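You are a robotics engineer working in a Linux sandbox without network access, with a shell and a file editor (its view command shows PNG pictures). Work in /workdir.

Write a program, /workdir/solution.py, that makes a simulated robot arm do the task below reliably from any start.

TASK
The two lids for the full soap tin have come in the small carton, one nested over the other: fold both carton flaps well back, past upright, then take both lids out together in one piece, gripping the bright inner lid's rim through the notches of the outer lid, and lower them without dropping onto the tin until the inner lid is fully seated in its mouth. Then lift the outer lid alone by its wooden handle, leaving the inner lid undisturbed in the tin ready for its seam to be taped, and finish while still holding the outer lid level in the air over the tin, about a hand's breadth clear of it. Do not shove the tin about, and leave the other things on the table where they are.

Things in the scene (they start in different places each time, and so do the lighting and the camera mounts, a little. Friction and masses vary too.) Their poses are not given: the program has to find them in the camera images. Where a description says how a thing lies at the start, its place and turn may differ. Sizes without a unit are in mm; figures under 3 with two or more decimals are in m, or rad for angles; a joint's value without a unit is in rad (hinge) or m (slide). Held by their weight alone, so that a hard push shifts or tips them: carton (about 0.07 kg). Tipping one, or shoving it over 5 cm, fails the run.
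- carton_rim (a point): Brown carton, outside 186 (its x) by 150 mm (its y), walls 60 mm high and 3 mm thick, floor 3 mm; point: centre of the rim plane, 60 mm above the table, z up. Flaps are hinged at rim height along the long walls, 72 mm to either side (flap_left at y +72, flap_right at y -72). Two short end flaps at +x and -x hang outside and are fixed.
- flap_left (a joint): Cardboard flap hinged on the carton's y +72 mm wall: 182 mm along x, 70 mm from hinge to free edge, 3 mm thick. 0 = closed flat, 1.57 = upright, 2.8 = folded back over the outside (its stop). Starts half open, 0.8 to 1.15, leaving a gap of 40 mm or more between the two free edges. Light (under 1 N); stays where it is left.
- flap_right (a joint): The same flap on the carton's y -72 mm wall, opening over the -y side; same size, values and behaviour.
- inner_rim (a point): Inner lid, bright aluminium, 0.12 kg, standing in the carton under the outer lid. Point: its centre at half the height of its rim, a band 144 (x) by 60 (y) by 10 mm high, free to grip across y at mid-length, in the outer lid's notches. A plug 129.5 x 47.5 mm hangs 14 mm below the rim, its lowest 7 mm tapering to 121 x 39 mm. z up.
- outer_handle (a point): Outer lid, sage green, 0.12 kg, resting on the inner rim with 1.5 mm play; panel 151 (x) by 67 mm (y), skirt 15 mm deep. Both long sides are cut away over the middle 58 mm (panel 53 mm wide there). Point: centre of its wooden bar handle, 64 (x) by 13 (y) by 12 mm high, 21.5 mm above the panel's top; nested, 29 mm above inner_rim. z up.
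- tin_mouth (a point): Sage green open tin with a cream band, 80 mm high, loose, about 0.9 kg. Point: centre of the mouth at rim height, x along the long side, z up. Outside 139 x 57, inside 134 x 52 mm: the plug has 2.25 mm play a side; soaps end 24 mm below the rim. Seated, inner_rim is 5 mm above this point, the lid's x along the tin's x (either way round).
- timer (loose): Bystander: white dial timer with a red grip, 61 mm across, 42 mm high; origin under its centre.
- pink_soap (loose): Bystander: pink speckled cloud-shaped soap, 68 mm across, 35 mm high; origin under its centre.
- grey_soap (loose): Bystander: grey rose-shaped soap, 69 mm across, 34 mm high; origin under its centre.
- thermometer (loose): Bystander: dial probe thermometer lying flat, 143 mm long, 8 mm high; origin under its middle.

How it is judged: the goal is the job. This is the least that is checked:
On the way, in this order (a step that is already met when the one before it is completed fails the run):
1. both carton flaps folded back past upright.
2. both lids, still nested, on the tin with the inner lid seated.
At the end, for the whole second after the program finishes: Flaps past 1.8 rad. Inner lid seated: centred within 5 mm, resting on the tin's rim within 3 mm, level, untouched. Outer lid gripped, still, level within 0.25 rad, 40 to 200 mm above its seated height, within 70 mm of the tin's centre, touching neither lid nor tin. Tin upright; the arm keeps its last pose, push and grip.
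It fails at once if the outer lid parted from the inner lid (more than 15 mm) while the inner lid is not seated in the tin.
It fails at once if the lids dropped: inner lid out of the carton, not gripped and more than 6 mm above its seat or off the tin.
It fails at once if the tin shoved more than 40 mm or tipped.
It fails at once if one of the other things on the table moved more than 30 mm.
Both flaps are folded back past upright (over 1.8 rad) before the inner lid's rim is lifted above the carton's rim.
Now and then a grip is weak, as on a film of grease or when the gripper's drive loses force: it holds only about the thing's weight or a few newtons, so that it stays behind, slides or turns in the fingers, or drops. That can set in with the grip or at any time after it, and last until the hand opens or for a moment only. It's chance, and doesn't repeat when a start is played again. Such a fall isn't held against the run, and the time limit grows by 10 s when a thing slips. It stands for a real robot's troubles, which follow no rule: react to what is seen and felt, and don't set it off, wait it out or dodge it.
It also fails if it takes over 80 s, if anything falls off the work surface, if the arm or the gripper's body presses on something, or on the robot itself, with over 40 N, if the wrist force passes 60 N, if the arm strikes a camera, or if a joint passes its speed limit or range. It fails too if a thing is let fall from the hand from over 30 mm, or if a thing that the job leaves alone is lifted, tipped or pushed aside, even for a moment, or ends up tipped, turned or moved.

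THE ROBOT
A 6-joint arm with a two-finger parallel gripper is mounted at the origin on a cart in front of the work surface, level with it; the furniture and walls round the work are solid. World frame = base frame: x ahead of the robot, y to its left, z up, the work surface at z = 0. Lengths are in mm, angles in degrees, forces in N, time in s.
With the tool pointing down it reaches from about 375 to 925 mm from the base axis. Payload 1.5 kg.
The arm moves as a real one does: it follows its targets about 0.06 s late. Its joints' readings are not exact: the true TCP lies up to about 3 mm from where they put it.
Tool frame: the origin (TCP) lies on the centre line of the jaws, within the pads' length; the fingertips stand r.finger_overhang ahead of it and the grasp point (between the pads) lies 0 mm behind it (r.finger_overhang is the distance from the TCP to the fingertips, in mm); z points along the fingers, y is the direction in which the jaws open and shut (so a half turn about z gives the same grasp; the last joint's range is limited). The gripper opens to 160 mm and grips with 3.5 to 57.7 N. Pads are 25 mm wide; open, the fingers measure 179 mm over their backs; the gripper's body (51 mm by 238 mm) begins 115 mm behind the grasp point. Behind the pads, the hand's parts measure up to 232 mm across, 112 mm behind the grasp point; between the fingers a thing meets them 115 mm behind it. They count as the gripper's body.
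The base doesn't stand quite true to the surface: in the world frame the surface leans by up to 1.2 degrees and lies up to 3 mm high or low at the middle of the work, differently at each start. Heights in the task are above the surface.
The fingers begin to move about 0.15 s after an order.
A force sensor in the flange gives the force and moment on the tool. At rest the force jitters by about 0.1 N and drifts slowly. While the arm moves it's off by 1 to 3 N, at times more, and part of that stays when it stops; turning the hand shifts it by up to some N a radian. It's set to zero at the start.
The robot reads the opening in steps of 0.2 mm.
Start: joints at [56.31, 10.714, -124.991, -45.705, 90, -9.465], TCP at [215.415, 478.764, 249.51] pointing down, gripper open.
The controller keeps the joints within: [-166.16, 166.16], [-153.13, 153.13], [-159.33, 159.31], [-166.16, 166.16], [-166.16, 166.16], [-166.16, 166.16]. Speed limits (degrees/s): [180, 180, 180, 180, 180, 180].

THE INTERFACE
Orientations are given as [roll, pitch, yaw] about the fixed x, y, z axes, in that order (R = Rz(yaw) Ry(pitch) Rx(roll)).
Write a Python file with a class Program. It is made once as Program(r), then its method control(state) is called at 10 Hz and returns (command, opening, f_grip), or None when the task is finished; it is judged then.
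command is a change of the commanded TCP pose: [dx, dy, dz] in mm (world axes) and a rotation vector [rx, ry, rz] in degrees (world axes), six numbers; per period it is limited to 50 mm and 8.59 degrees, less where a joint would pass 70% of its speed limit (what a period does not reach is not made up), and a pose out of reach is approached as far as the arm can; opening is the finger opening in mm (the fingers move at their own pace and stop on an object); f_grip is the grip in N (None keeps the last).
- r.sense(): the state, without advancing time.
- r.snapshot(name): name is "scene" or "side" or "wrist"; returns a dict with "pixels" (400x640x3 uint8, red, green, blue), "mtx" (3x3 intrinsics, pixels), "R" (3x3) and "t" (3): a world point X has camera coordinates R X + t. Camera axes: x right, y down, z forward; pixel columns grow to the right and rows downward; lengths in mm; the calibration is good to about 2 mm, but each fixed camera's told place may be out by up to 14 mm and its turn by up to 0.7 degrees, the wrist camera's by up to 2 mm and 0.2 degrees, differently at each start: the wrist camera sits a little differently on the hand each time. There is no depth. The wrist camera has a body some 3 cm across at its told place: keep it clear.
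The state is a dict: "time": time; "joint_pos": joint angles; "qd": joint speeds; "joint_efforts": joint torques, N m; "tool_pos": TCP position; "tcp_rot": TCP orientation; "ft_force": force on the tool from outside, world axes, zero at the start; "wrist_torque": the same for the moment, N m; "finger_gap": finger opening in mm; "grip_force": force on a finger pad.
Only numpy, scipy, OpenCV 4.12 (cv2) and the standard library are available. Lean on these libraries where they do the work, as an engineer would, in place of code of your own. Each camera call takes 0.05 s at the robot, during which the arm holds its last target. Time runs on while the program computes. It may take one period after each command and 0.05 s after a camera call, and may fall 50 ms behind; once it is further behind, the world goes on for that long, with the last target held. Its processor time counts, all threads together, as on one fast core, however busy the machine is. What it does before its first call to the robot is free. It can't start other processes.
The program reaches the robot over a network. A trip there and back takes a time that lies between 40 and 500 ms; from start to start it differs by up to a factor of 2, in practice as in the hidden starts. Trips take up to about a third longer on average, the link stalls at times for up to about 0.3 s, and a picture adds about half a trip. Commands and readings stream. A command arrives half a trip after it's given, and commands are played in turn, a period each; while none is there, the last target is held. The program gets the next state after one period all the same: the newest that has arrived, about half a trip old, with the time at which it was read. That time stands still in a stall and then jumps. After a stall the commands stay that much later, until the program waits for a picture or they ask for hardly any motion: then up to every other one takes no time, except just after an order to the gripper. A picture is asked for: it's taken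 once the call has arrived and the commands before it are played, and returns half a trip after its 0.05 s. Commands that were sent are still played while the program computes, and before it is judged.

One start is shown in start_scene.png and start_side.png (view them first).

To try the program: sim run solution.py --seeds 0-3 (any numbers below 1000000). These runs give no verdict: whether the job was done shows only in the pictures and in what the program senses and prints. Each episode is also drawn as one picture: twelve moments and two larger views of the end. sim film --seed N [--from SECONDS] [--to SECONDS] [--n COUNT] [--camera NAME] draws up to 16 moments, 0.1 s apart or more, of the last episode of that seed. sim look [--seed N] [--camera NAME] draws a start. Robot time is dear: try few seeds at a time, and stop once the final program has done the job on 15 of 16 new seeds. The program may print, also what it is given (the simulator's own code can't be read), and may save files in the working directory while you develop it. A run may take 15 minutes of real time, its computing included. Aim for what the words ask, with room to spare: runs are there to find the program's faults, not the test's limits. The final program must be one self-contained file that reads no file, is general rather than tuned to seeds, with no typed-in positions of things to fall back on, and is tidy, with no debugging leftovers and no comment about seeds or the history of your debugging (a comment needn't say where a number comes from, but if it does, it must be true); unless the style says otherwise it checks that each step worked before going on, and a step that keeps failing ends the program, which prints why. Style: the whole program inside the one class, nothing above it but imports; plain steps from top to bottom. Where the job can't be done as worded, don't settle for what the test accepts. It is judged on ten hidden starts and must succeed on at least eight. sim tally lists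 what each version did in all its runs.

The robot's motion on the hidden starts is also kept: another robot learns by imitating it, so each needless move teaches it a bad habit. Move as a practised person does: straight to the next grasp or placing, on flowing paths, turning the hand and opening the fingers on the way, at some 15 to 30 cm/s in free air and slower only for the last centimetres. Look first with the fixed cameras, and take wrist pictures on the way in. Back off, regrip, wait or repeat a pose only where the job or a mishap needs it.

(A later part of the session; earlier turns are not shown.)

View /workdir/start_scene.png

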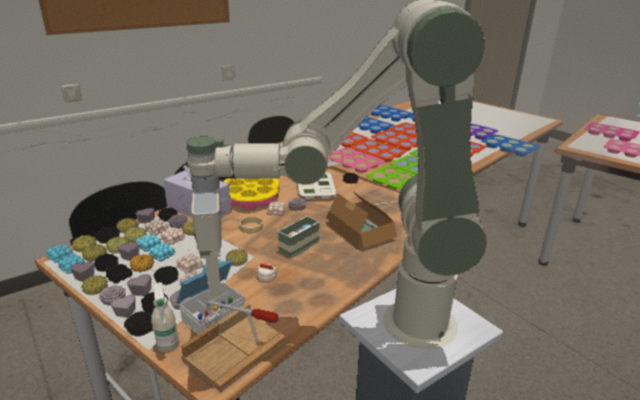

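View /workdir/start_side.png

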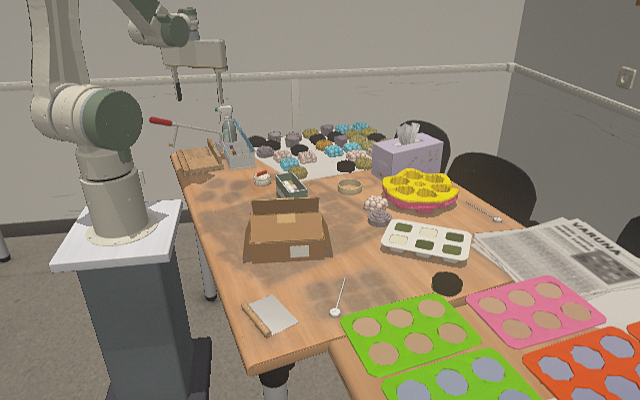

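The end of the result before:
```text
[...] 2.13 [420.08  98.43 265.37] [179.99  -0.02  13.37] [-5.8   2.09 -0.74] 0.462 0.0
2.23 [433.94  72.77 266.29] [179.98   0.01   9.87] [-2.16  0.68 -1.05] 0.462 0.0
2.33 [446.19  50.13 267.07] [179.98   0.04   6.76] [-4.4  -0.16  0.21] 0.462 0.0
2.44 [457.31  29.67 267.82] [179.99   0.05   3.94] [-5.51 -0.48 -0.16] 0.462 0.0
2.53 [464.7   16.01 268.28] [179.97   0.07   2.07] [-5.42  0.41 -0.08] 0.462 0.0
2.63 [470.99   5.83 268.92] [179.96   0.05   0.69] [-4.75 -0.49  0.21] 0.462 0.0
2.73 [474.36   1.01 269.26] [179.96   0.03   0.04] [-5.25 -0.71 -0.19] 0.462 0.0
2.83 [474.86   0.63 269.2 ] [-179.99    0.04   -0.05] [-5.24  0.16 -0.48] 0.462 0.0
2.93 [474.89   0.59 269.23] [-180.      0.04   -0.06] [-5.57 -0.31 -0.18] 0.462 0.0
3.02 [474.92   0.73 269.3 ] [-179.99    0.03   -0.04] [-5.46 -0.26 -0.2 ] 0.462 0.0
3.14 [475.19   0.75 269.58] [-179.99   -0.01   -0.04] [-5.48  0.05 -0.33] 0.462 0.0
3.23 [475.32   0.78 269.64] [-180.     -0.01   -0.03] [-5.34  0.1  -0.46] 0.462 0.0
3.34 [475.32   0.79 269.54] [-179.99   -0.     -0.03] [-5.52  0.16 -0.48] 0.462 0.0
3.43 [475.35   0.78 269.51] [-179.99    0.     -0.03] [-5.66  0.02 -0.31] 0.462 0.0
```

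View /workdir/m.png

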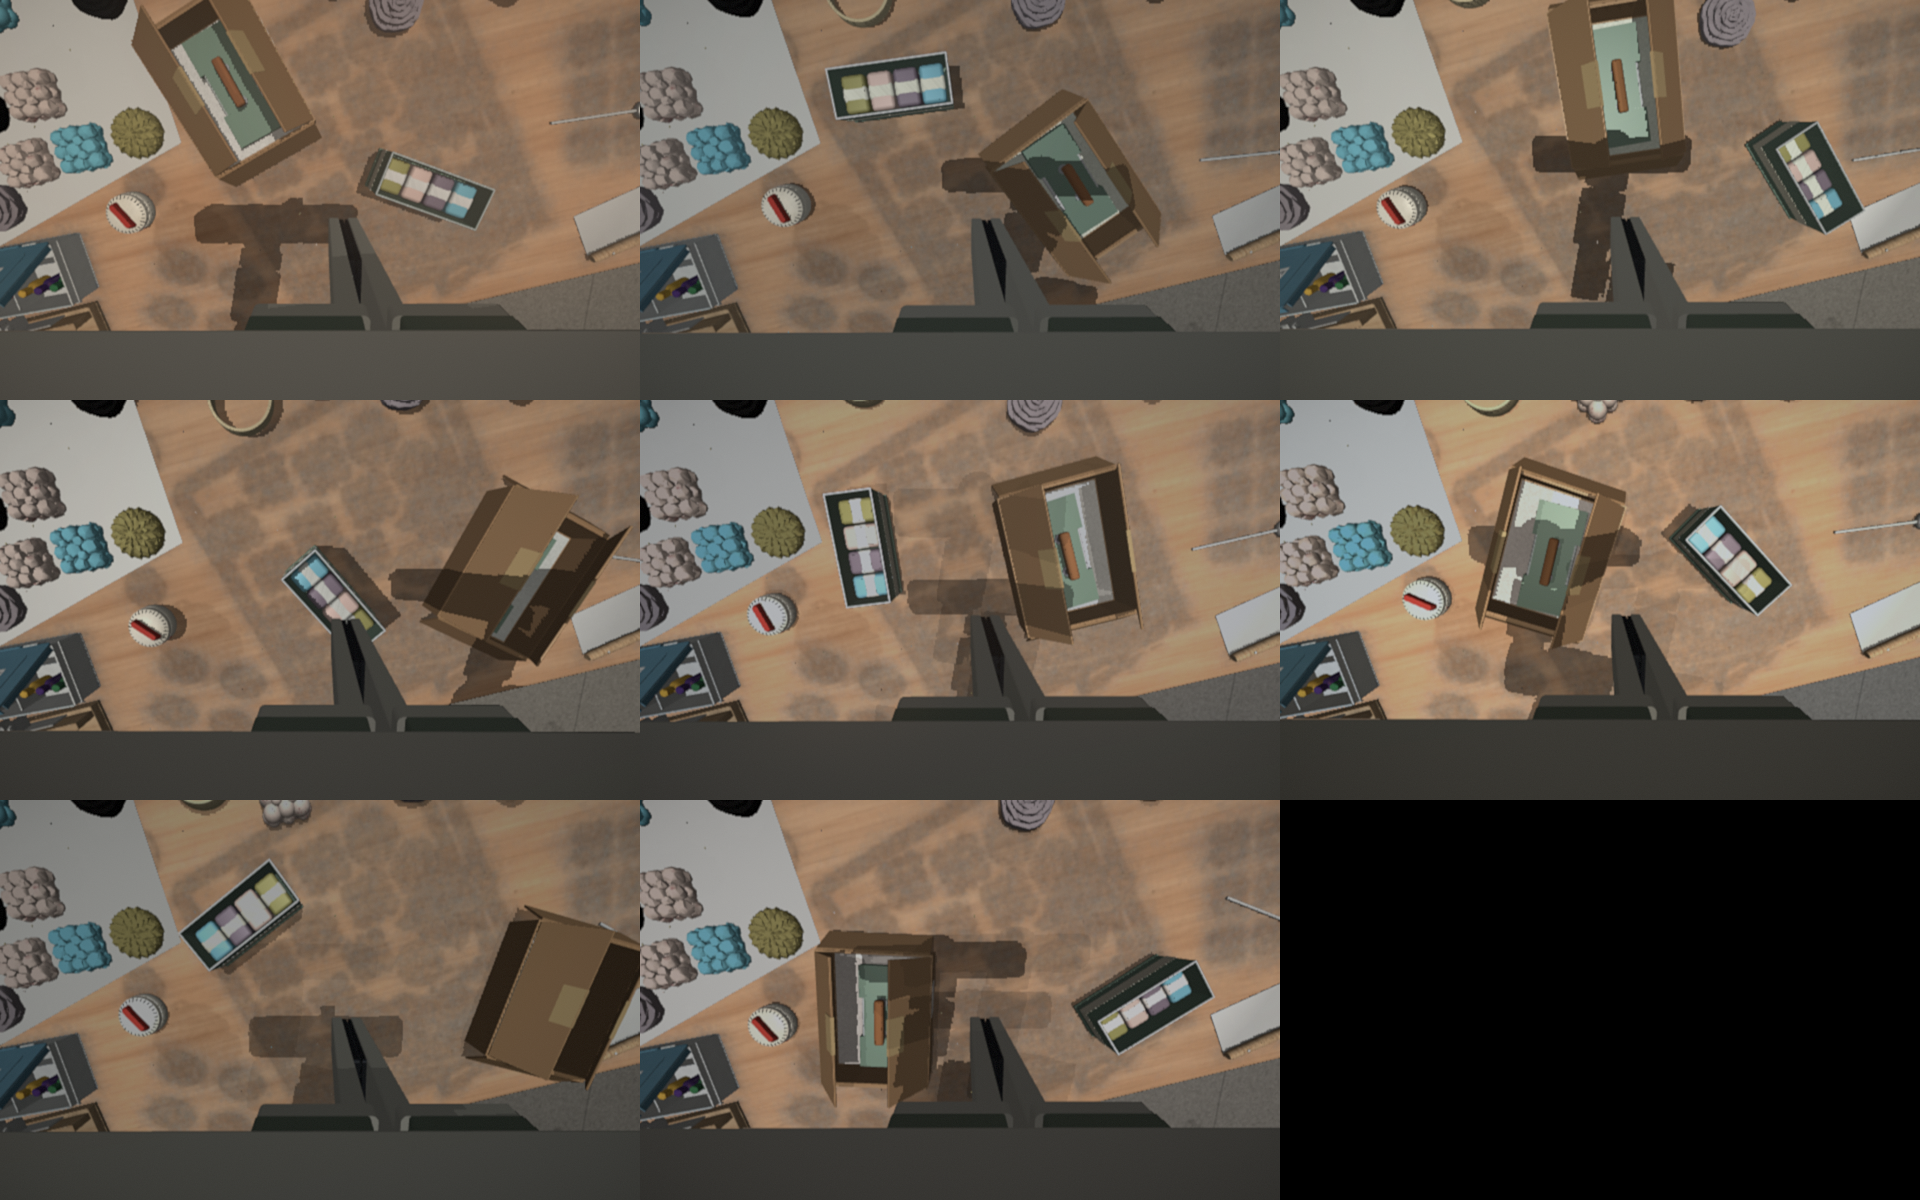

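```bash
cd /workdir; python3 -c "
import cv2,numpy as np,pickle,glob
D=[pickle.load(open(f,'rb')) for f in sorted(glob.glob('d/p*'))]
z=lambda k,n,x,y,w=240,h=220,f=4:cv2.resize(D[k][n]['pixels'][y:y+h,x:x+w,::-1],None,fx=f,fy=f,interpolation=cv2.INTER_CUBIC)
cv2.imwrite('m.png',np.vstack([np.hstack([z(5,'w1',150,40),z(5,'w1',330,40)]),np.hstack([z(4,'w1',300,40),z(1,'w1',140,0)])]))
rows=[]
for d in D:
  r=[]
  for n in ('side','scene'):
    c=d[n];K=np.array(c['mtx']);R=np.array(c['R']);t=np.array(c['t'])
    p=K@(R@np.array([520,-20,40])+t);p=(p[:2]/p[2]).astype(int)
    r.append(cv2.resize(c['pixels'][p[1]-75:p[1]+85,p[0]-120:p[0]+120,::-1],None,fx=2,fy=2,interpolation=cv2.INTER_CUBIC))
  rows.append(np.hstack(r))
cv2.imwrite('w.png',np.vstack([np.hstack(rows[i:i+2]) for i in (0,2,4,6)]))
from scipy.spatial.transform import Rotation as Ro
np.set_printoptions(precision=3,suppress=True)
for d in D:
  c=d['w1'];R=np.array(c['R']);T=Ro.from_euler('xyz',d['st']['tcp_rot'],degrees=True).as_matrix()
  print(T.T@(-R.T@c['t']-d['st']['tool_pos']),Ro.from_matrix(T.T@R.T).as_euler('xyz',degrees=True),np.array(c['mtx'])[:2].ravel(),d['log'][0]['time'])
"
```

View /workdir/m.png

View /workdir/w.png

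```text
[  68.711  -18.47  -188.191] [-12.662  -0.064  90.071] [307.637   0.    316.403   0.    307.637 198.108] 0.4333
[  68.703  -18.476 -188.204] [-12.661  -0.065  90.071] [307.637   0.    316.403   0.    307.637 198.108] 0.5583
[  68.686  -18.508 -188.177] [-12.664  -0.065  90.066] [307.637   0.    316.403   0.    307.637 198.108] 0.4417
[  68.699  -18.473 -188.166] [-12.664  -0.064  90.07 ] [307.637   0.    316.403   0.    307.637 198.108] 0.6333
[  68.698  -18.476 -188.168] [-12.664  -0.066  90.07 ] [307.637   0.    316.403   0.    307.637 198.108] 0.6167
[  68.699  -18.4   -188.199] [-12.661  -0.061  90.077] [307.637   0.    316.403   0.    307.637 198.108] 0.6667
[  68.706  -18.474 -188.162] [-12.666  -0.065  90.069] [307.637   0.    316.403   0.    307.637 198.108] 0.575
[  68.689  -18.478 -188.174] [-12.664  -0.064  90.071] [307.637   0.    316.403   0.    307.637 198.108] 0.475
```

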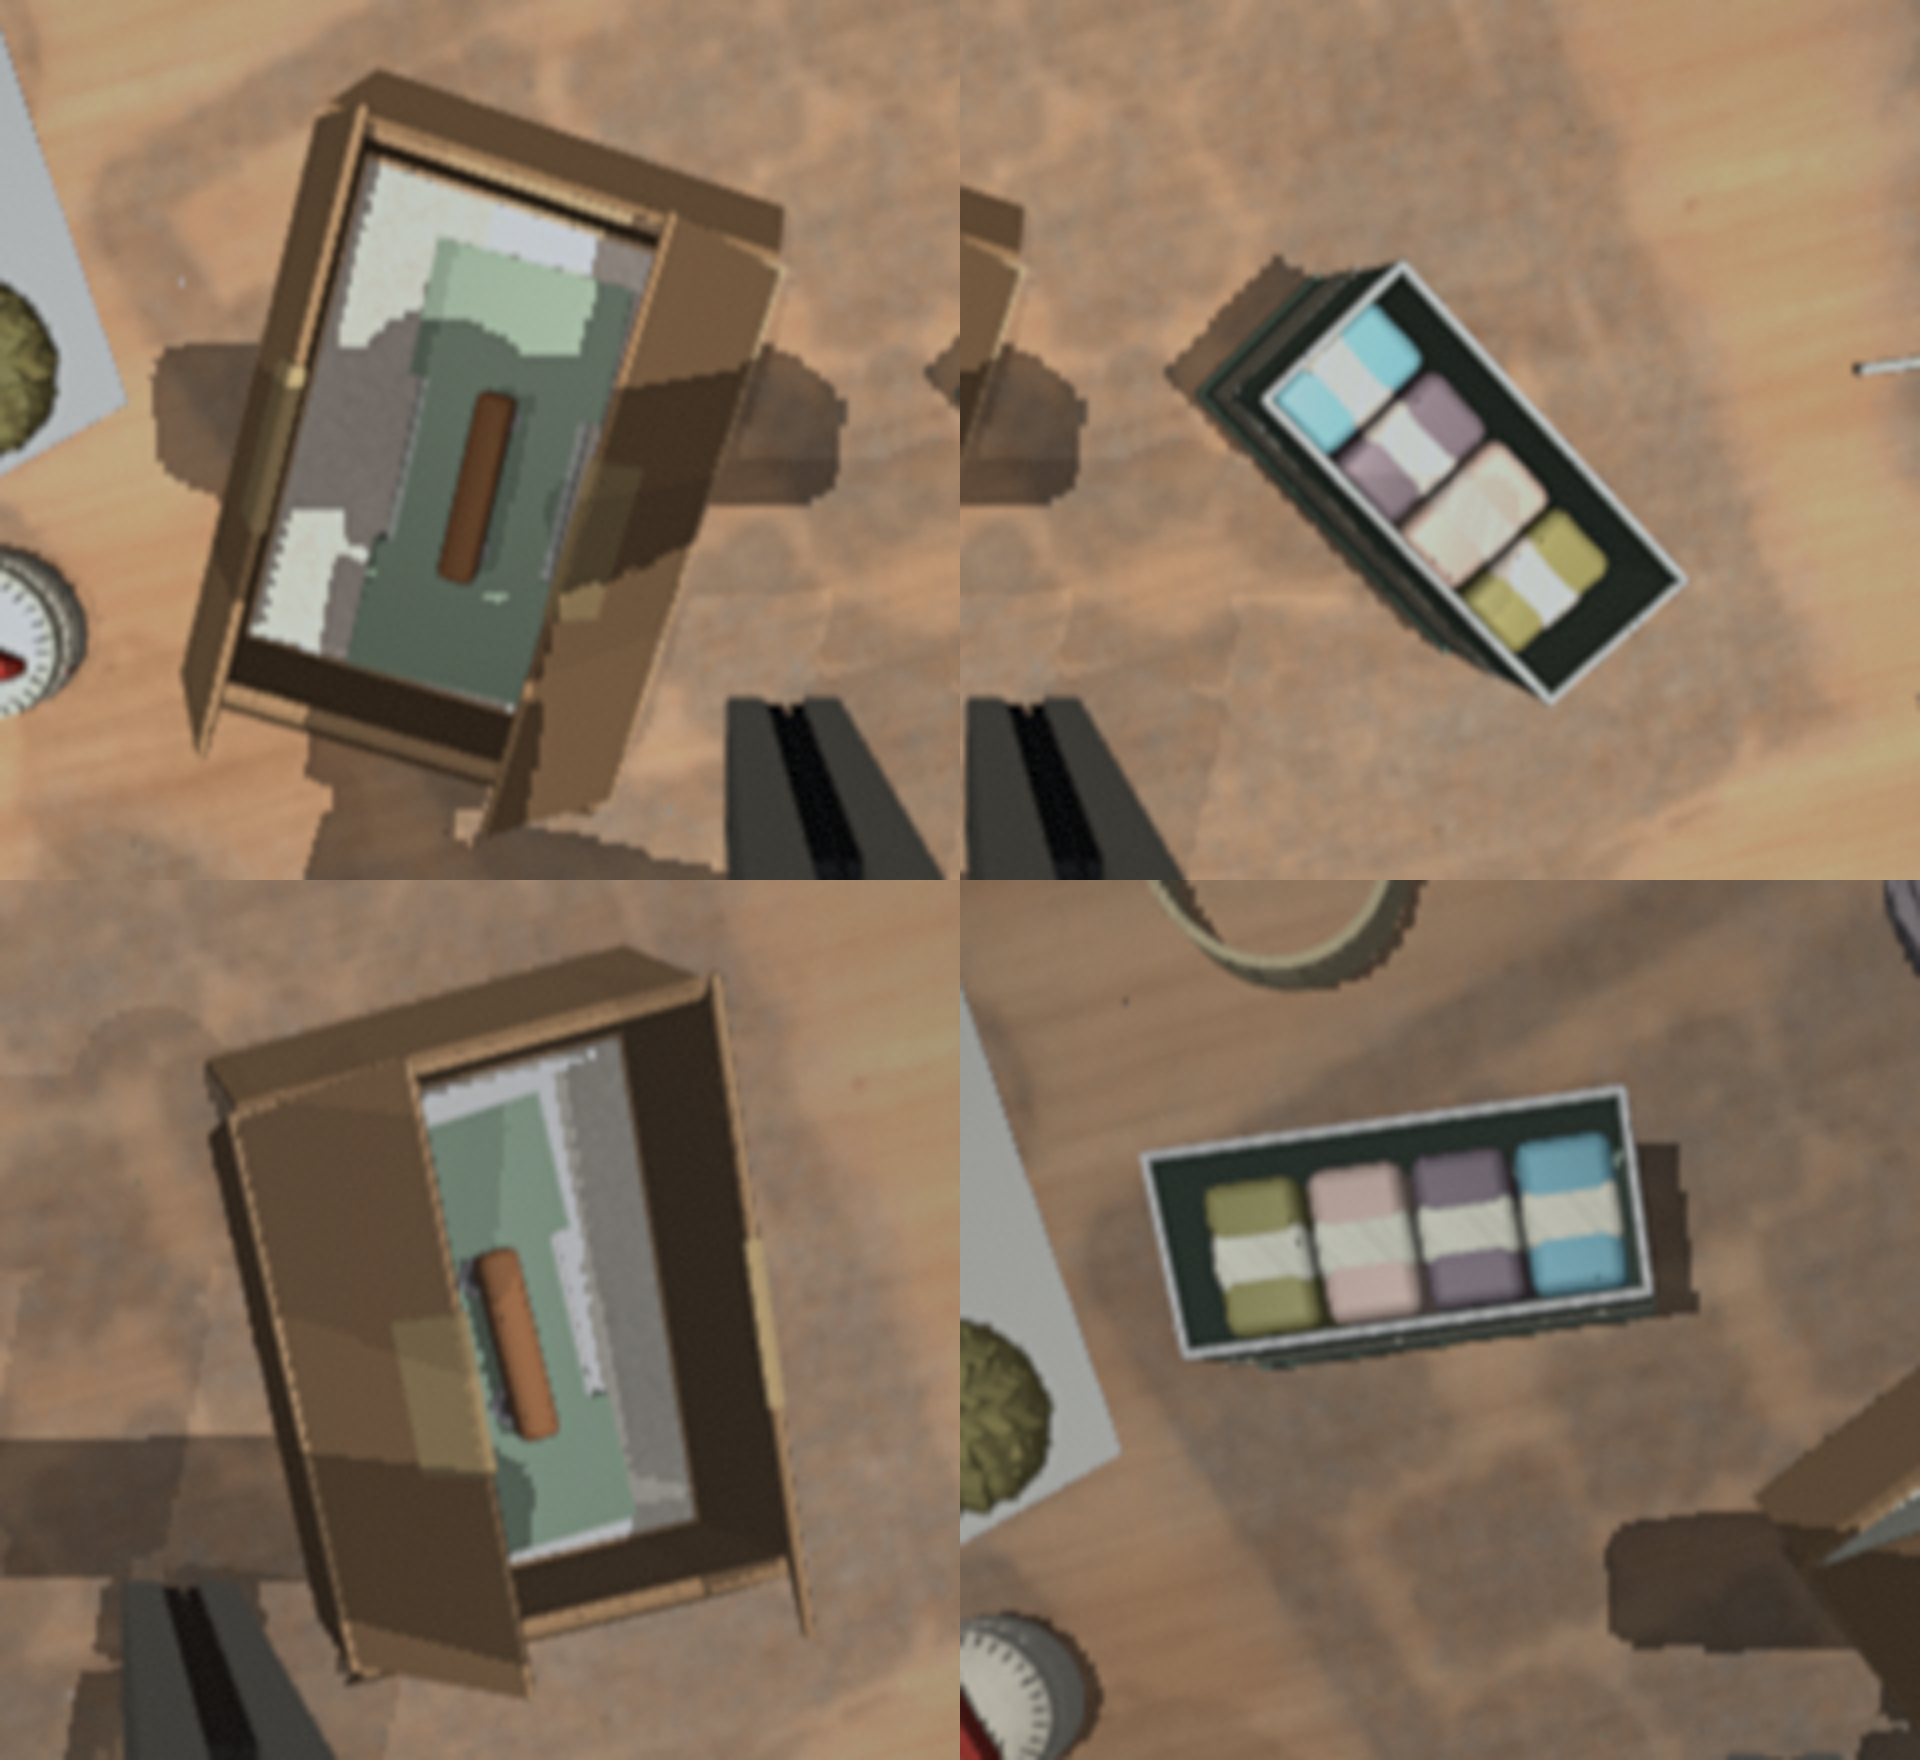

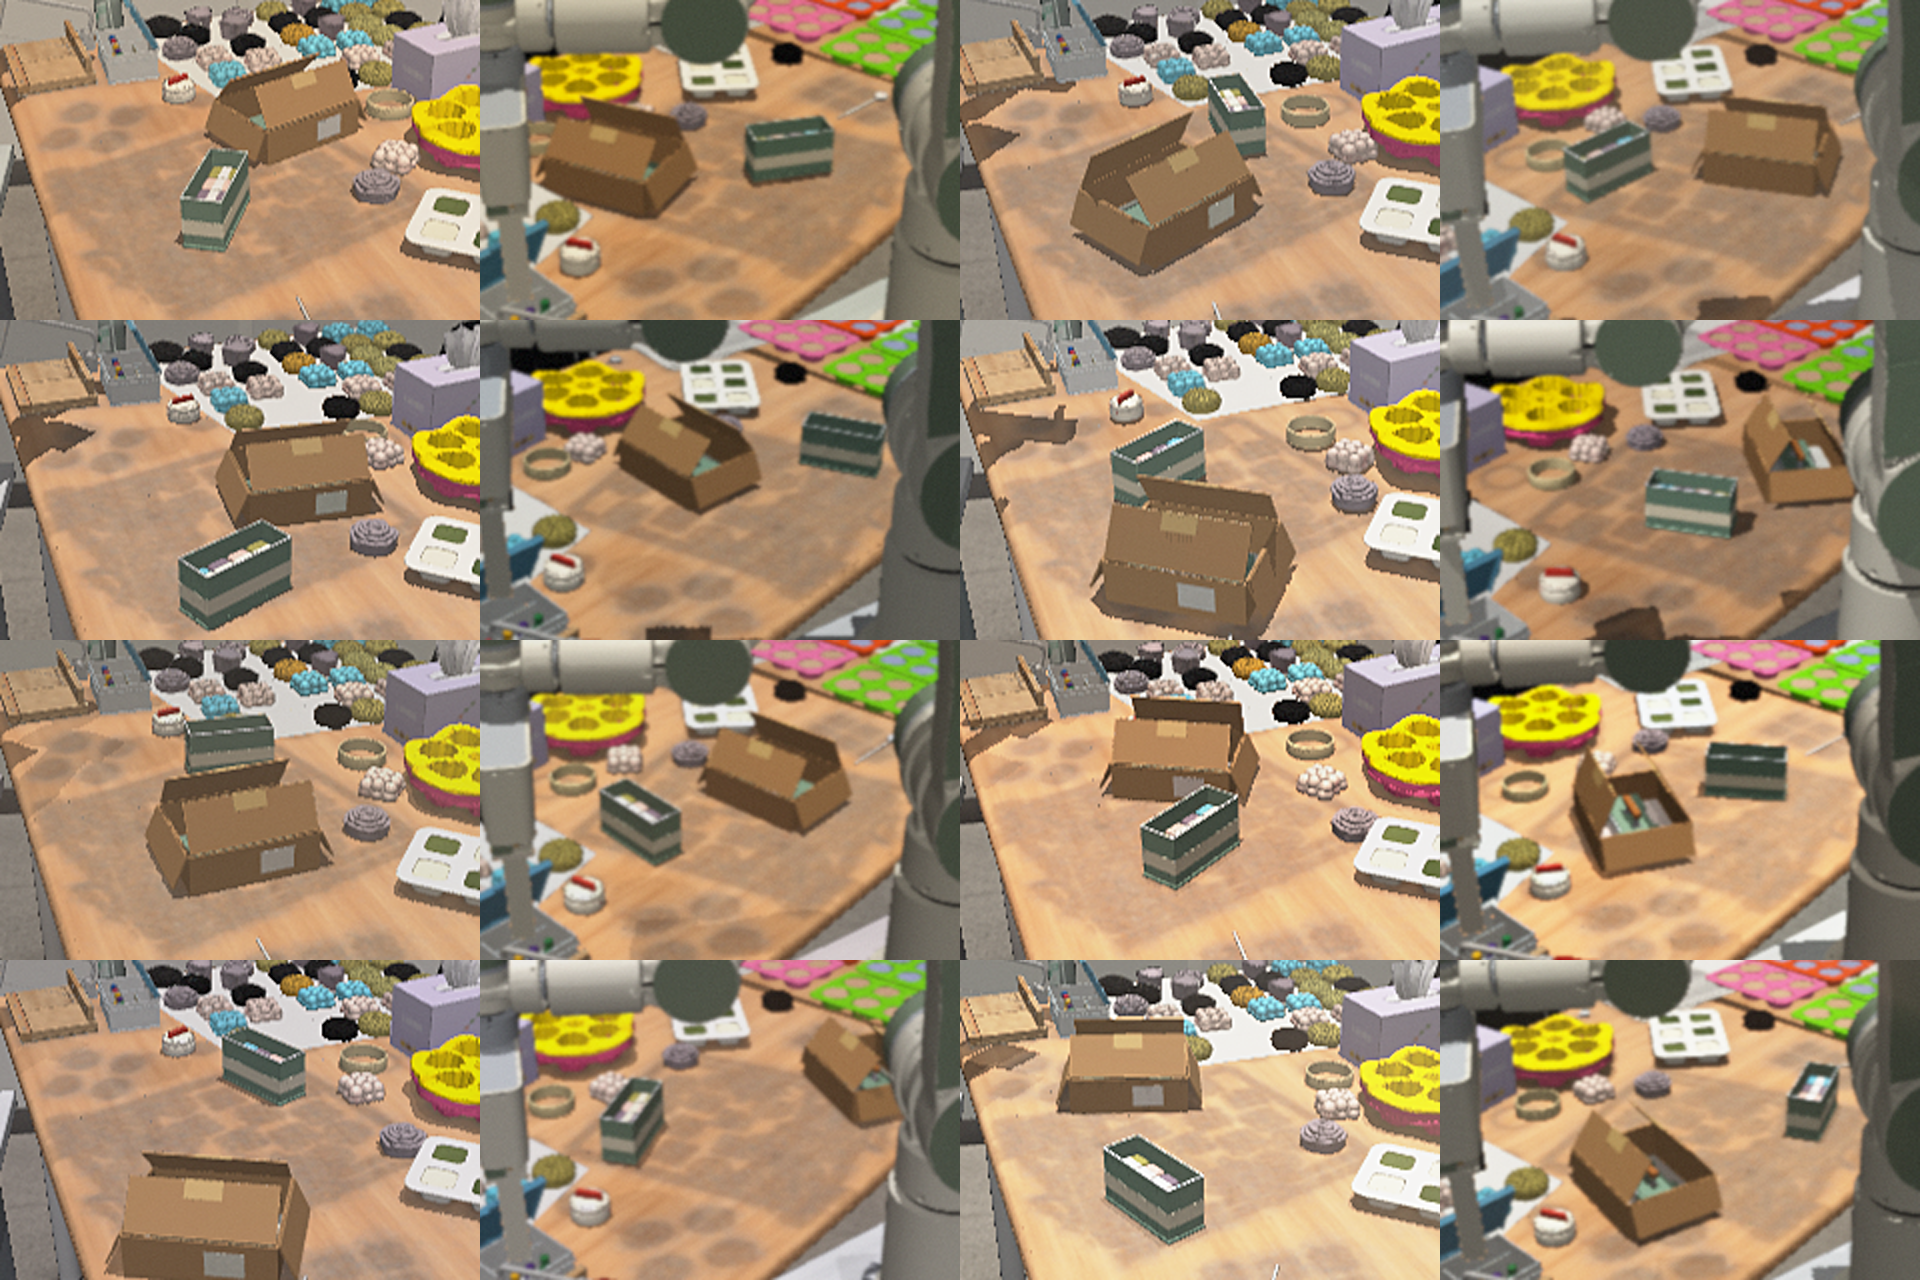

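```bash
cd /workdir; cat > v.py <<'E'
import cv2,numpy as np,pickle,glob
D=[pickle.load(open(f,'rb')) for f in sorted(glob.glob('d/p*'))]
rows=[]
for k in (0,3,4,7):
  r=[]
  for n in ('side','scene','w1'):
    im=D[k][n]['pixels']
    if n!='w1': im=cv2.resize(im[130:330,160:480],None,fx=2,fy=2)
    f=cv2.GaussianBlur(im.astype(np.float32),(0,0),1)+2
    a=np.log(f[...,1]/f[...,2]); b=np.log(f[...,0]/f[...,1])
    r.append(cv2.applyColorMap(np.clip((a-b+0.2)/0.5*255,0,255).astype(np.uint8),cv2.COLORMAP_TURBO))
  rows.append(np.hstack(r))
cv2.imwrite('m.png',np.vstack(rows))
for k,n,pts in((5,'w1',[(250,70),(325,130),(315,160),(280,115),(260,190),(270,160),(240,160),(245,100),(400,100),(350,150),(400,220)]),):
  for x,y in pts: print(x,y,D[k][n]['pixels'][y-1:y+2,x-1:x+2].mean((0,1)).round(),D[k][n]['pixels'][y-1:y+2,x-1:x+2].std((0,1)).round())
E
python3 v.py
```

View /workdir/m.png

```text
250 70 [105.  81.  57.] [15. 12.  9.]
325 130 [115.  89.  64.] [1. 0. 1.]
315 160 [65. 50. 35.] [1. 1. 1.]
280 115 [161. 181. 159.] [0. 0. 1.]
260 190 [86. 97. 85.] [1. 1. 1.]
270 160 [94. 64. 40.] [1. 1. 1.]
240 160 [116. 109. 103.] [1. 1. 1.]
245 100 [194. 198. 187.] [1. 1. 1.]
400 100 [176. 143. 115.] [1. 1. 1.]
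350 150 [93. 77. 64.] [2. 2. 2.]
400 220 [160. 131. 107.] [2. 1. 1.]
```

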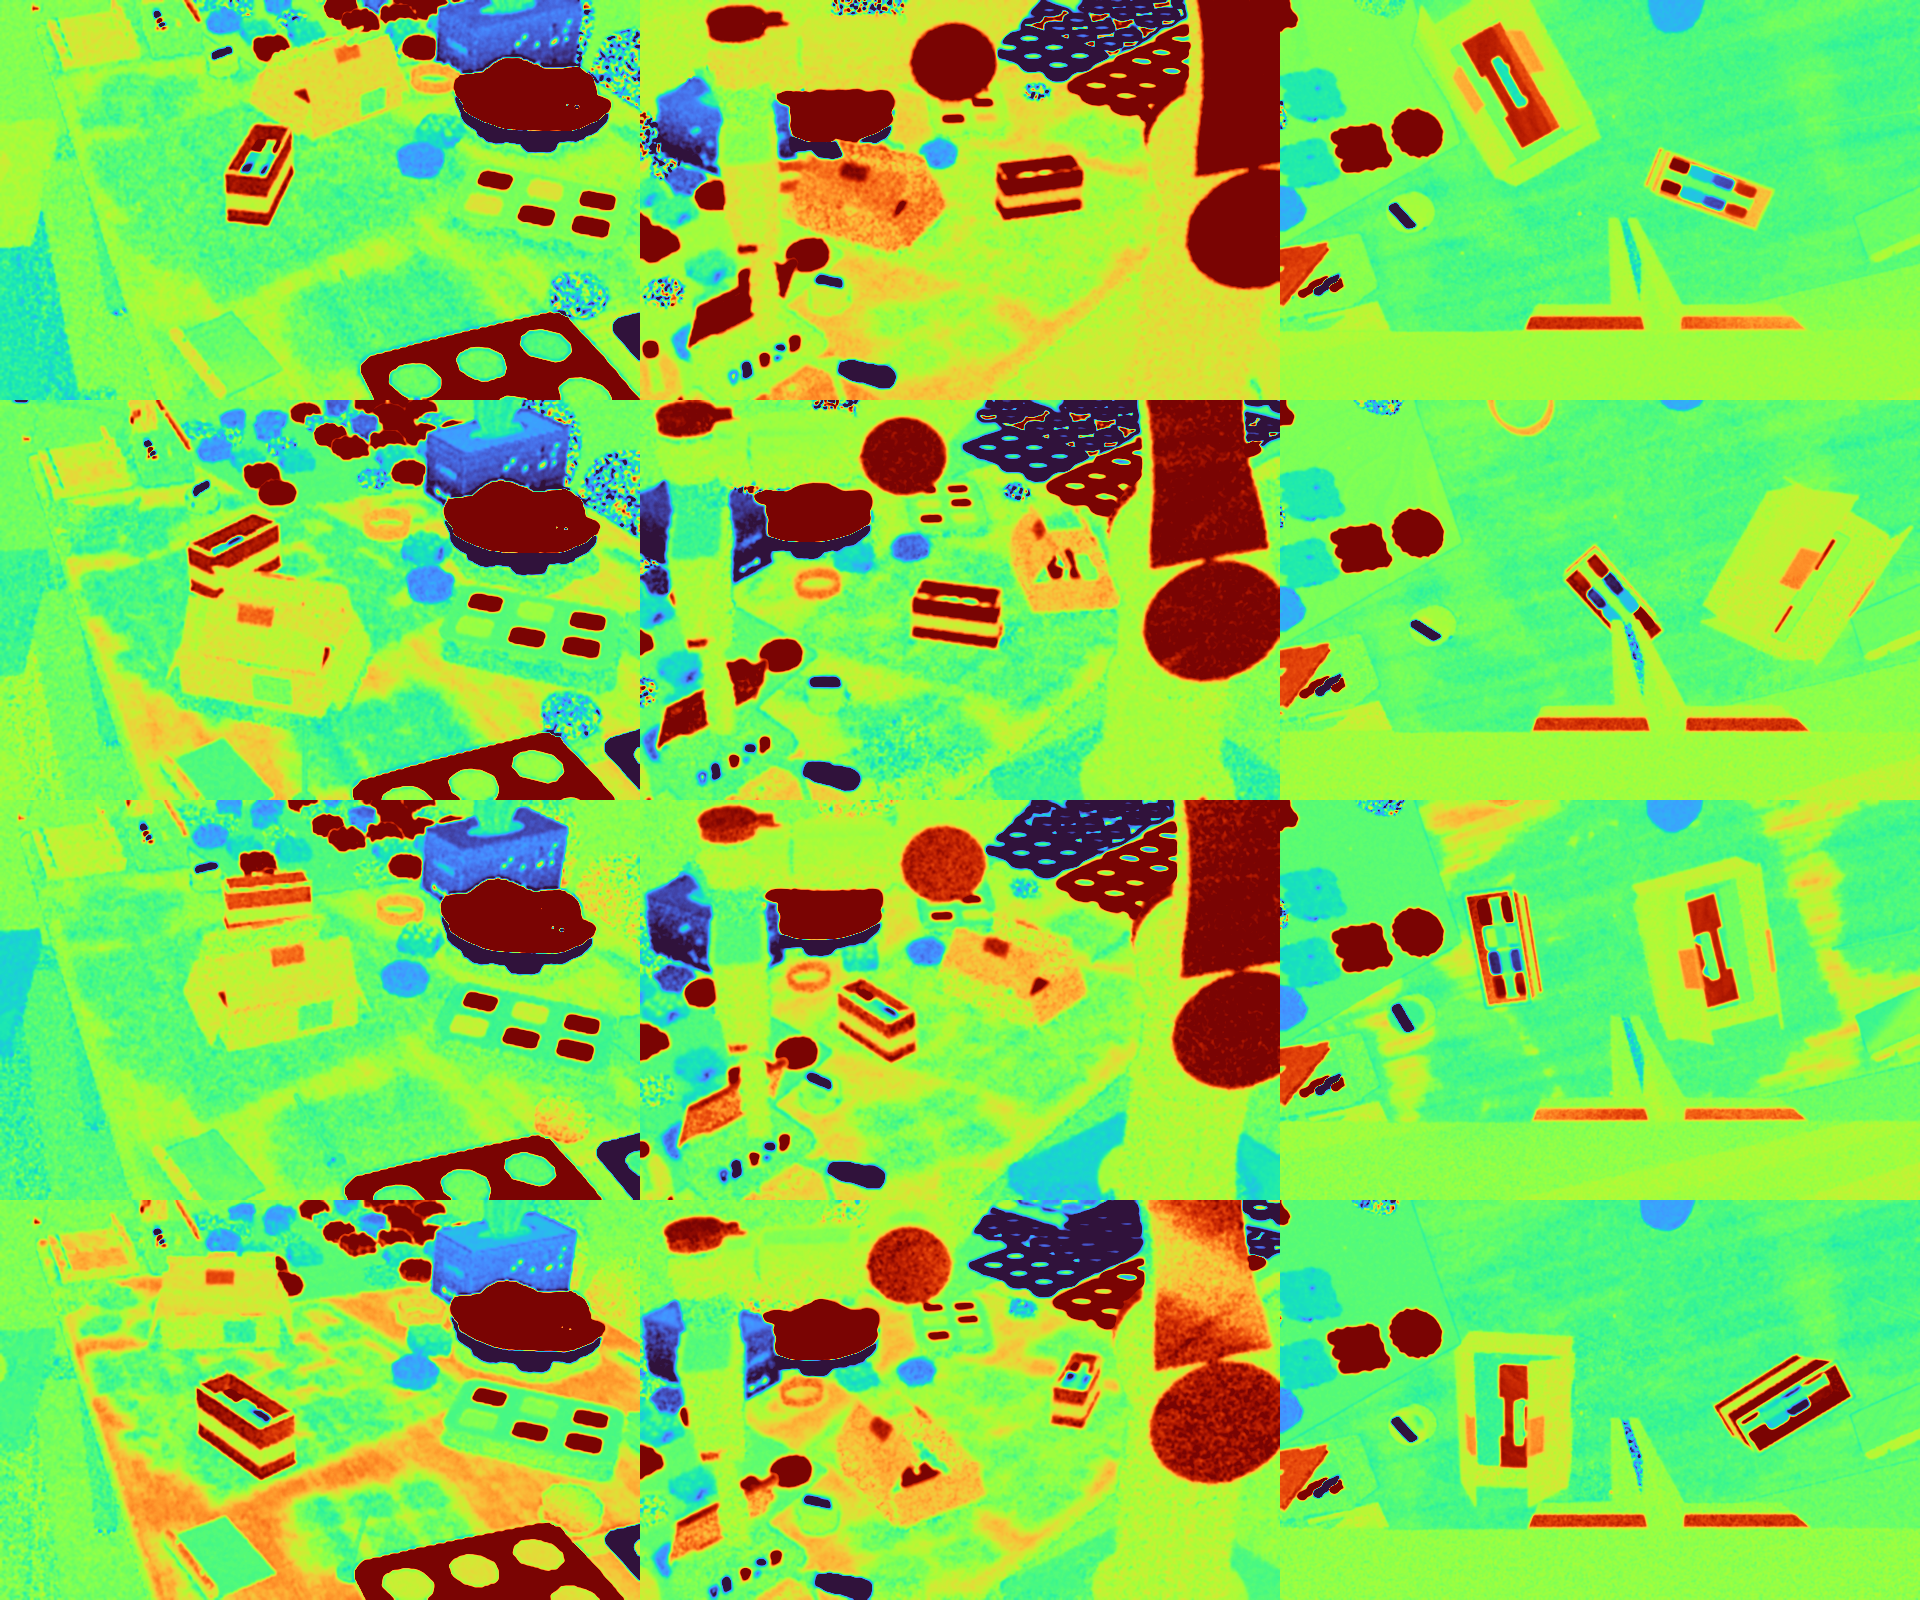

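```bash
cd /workdir; sed -i 's|(a-b+0.2)/0.5|(a+b-0.1)/1.0|; s|(0,3,4,7)|(0,3,6,7)|' v.py; python3 v.py >/dev/null
```

View /workdir/m.png

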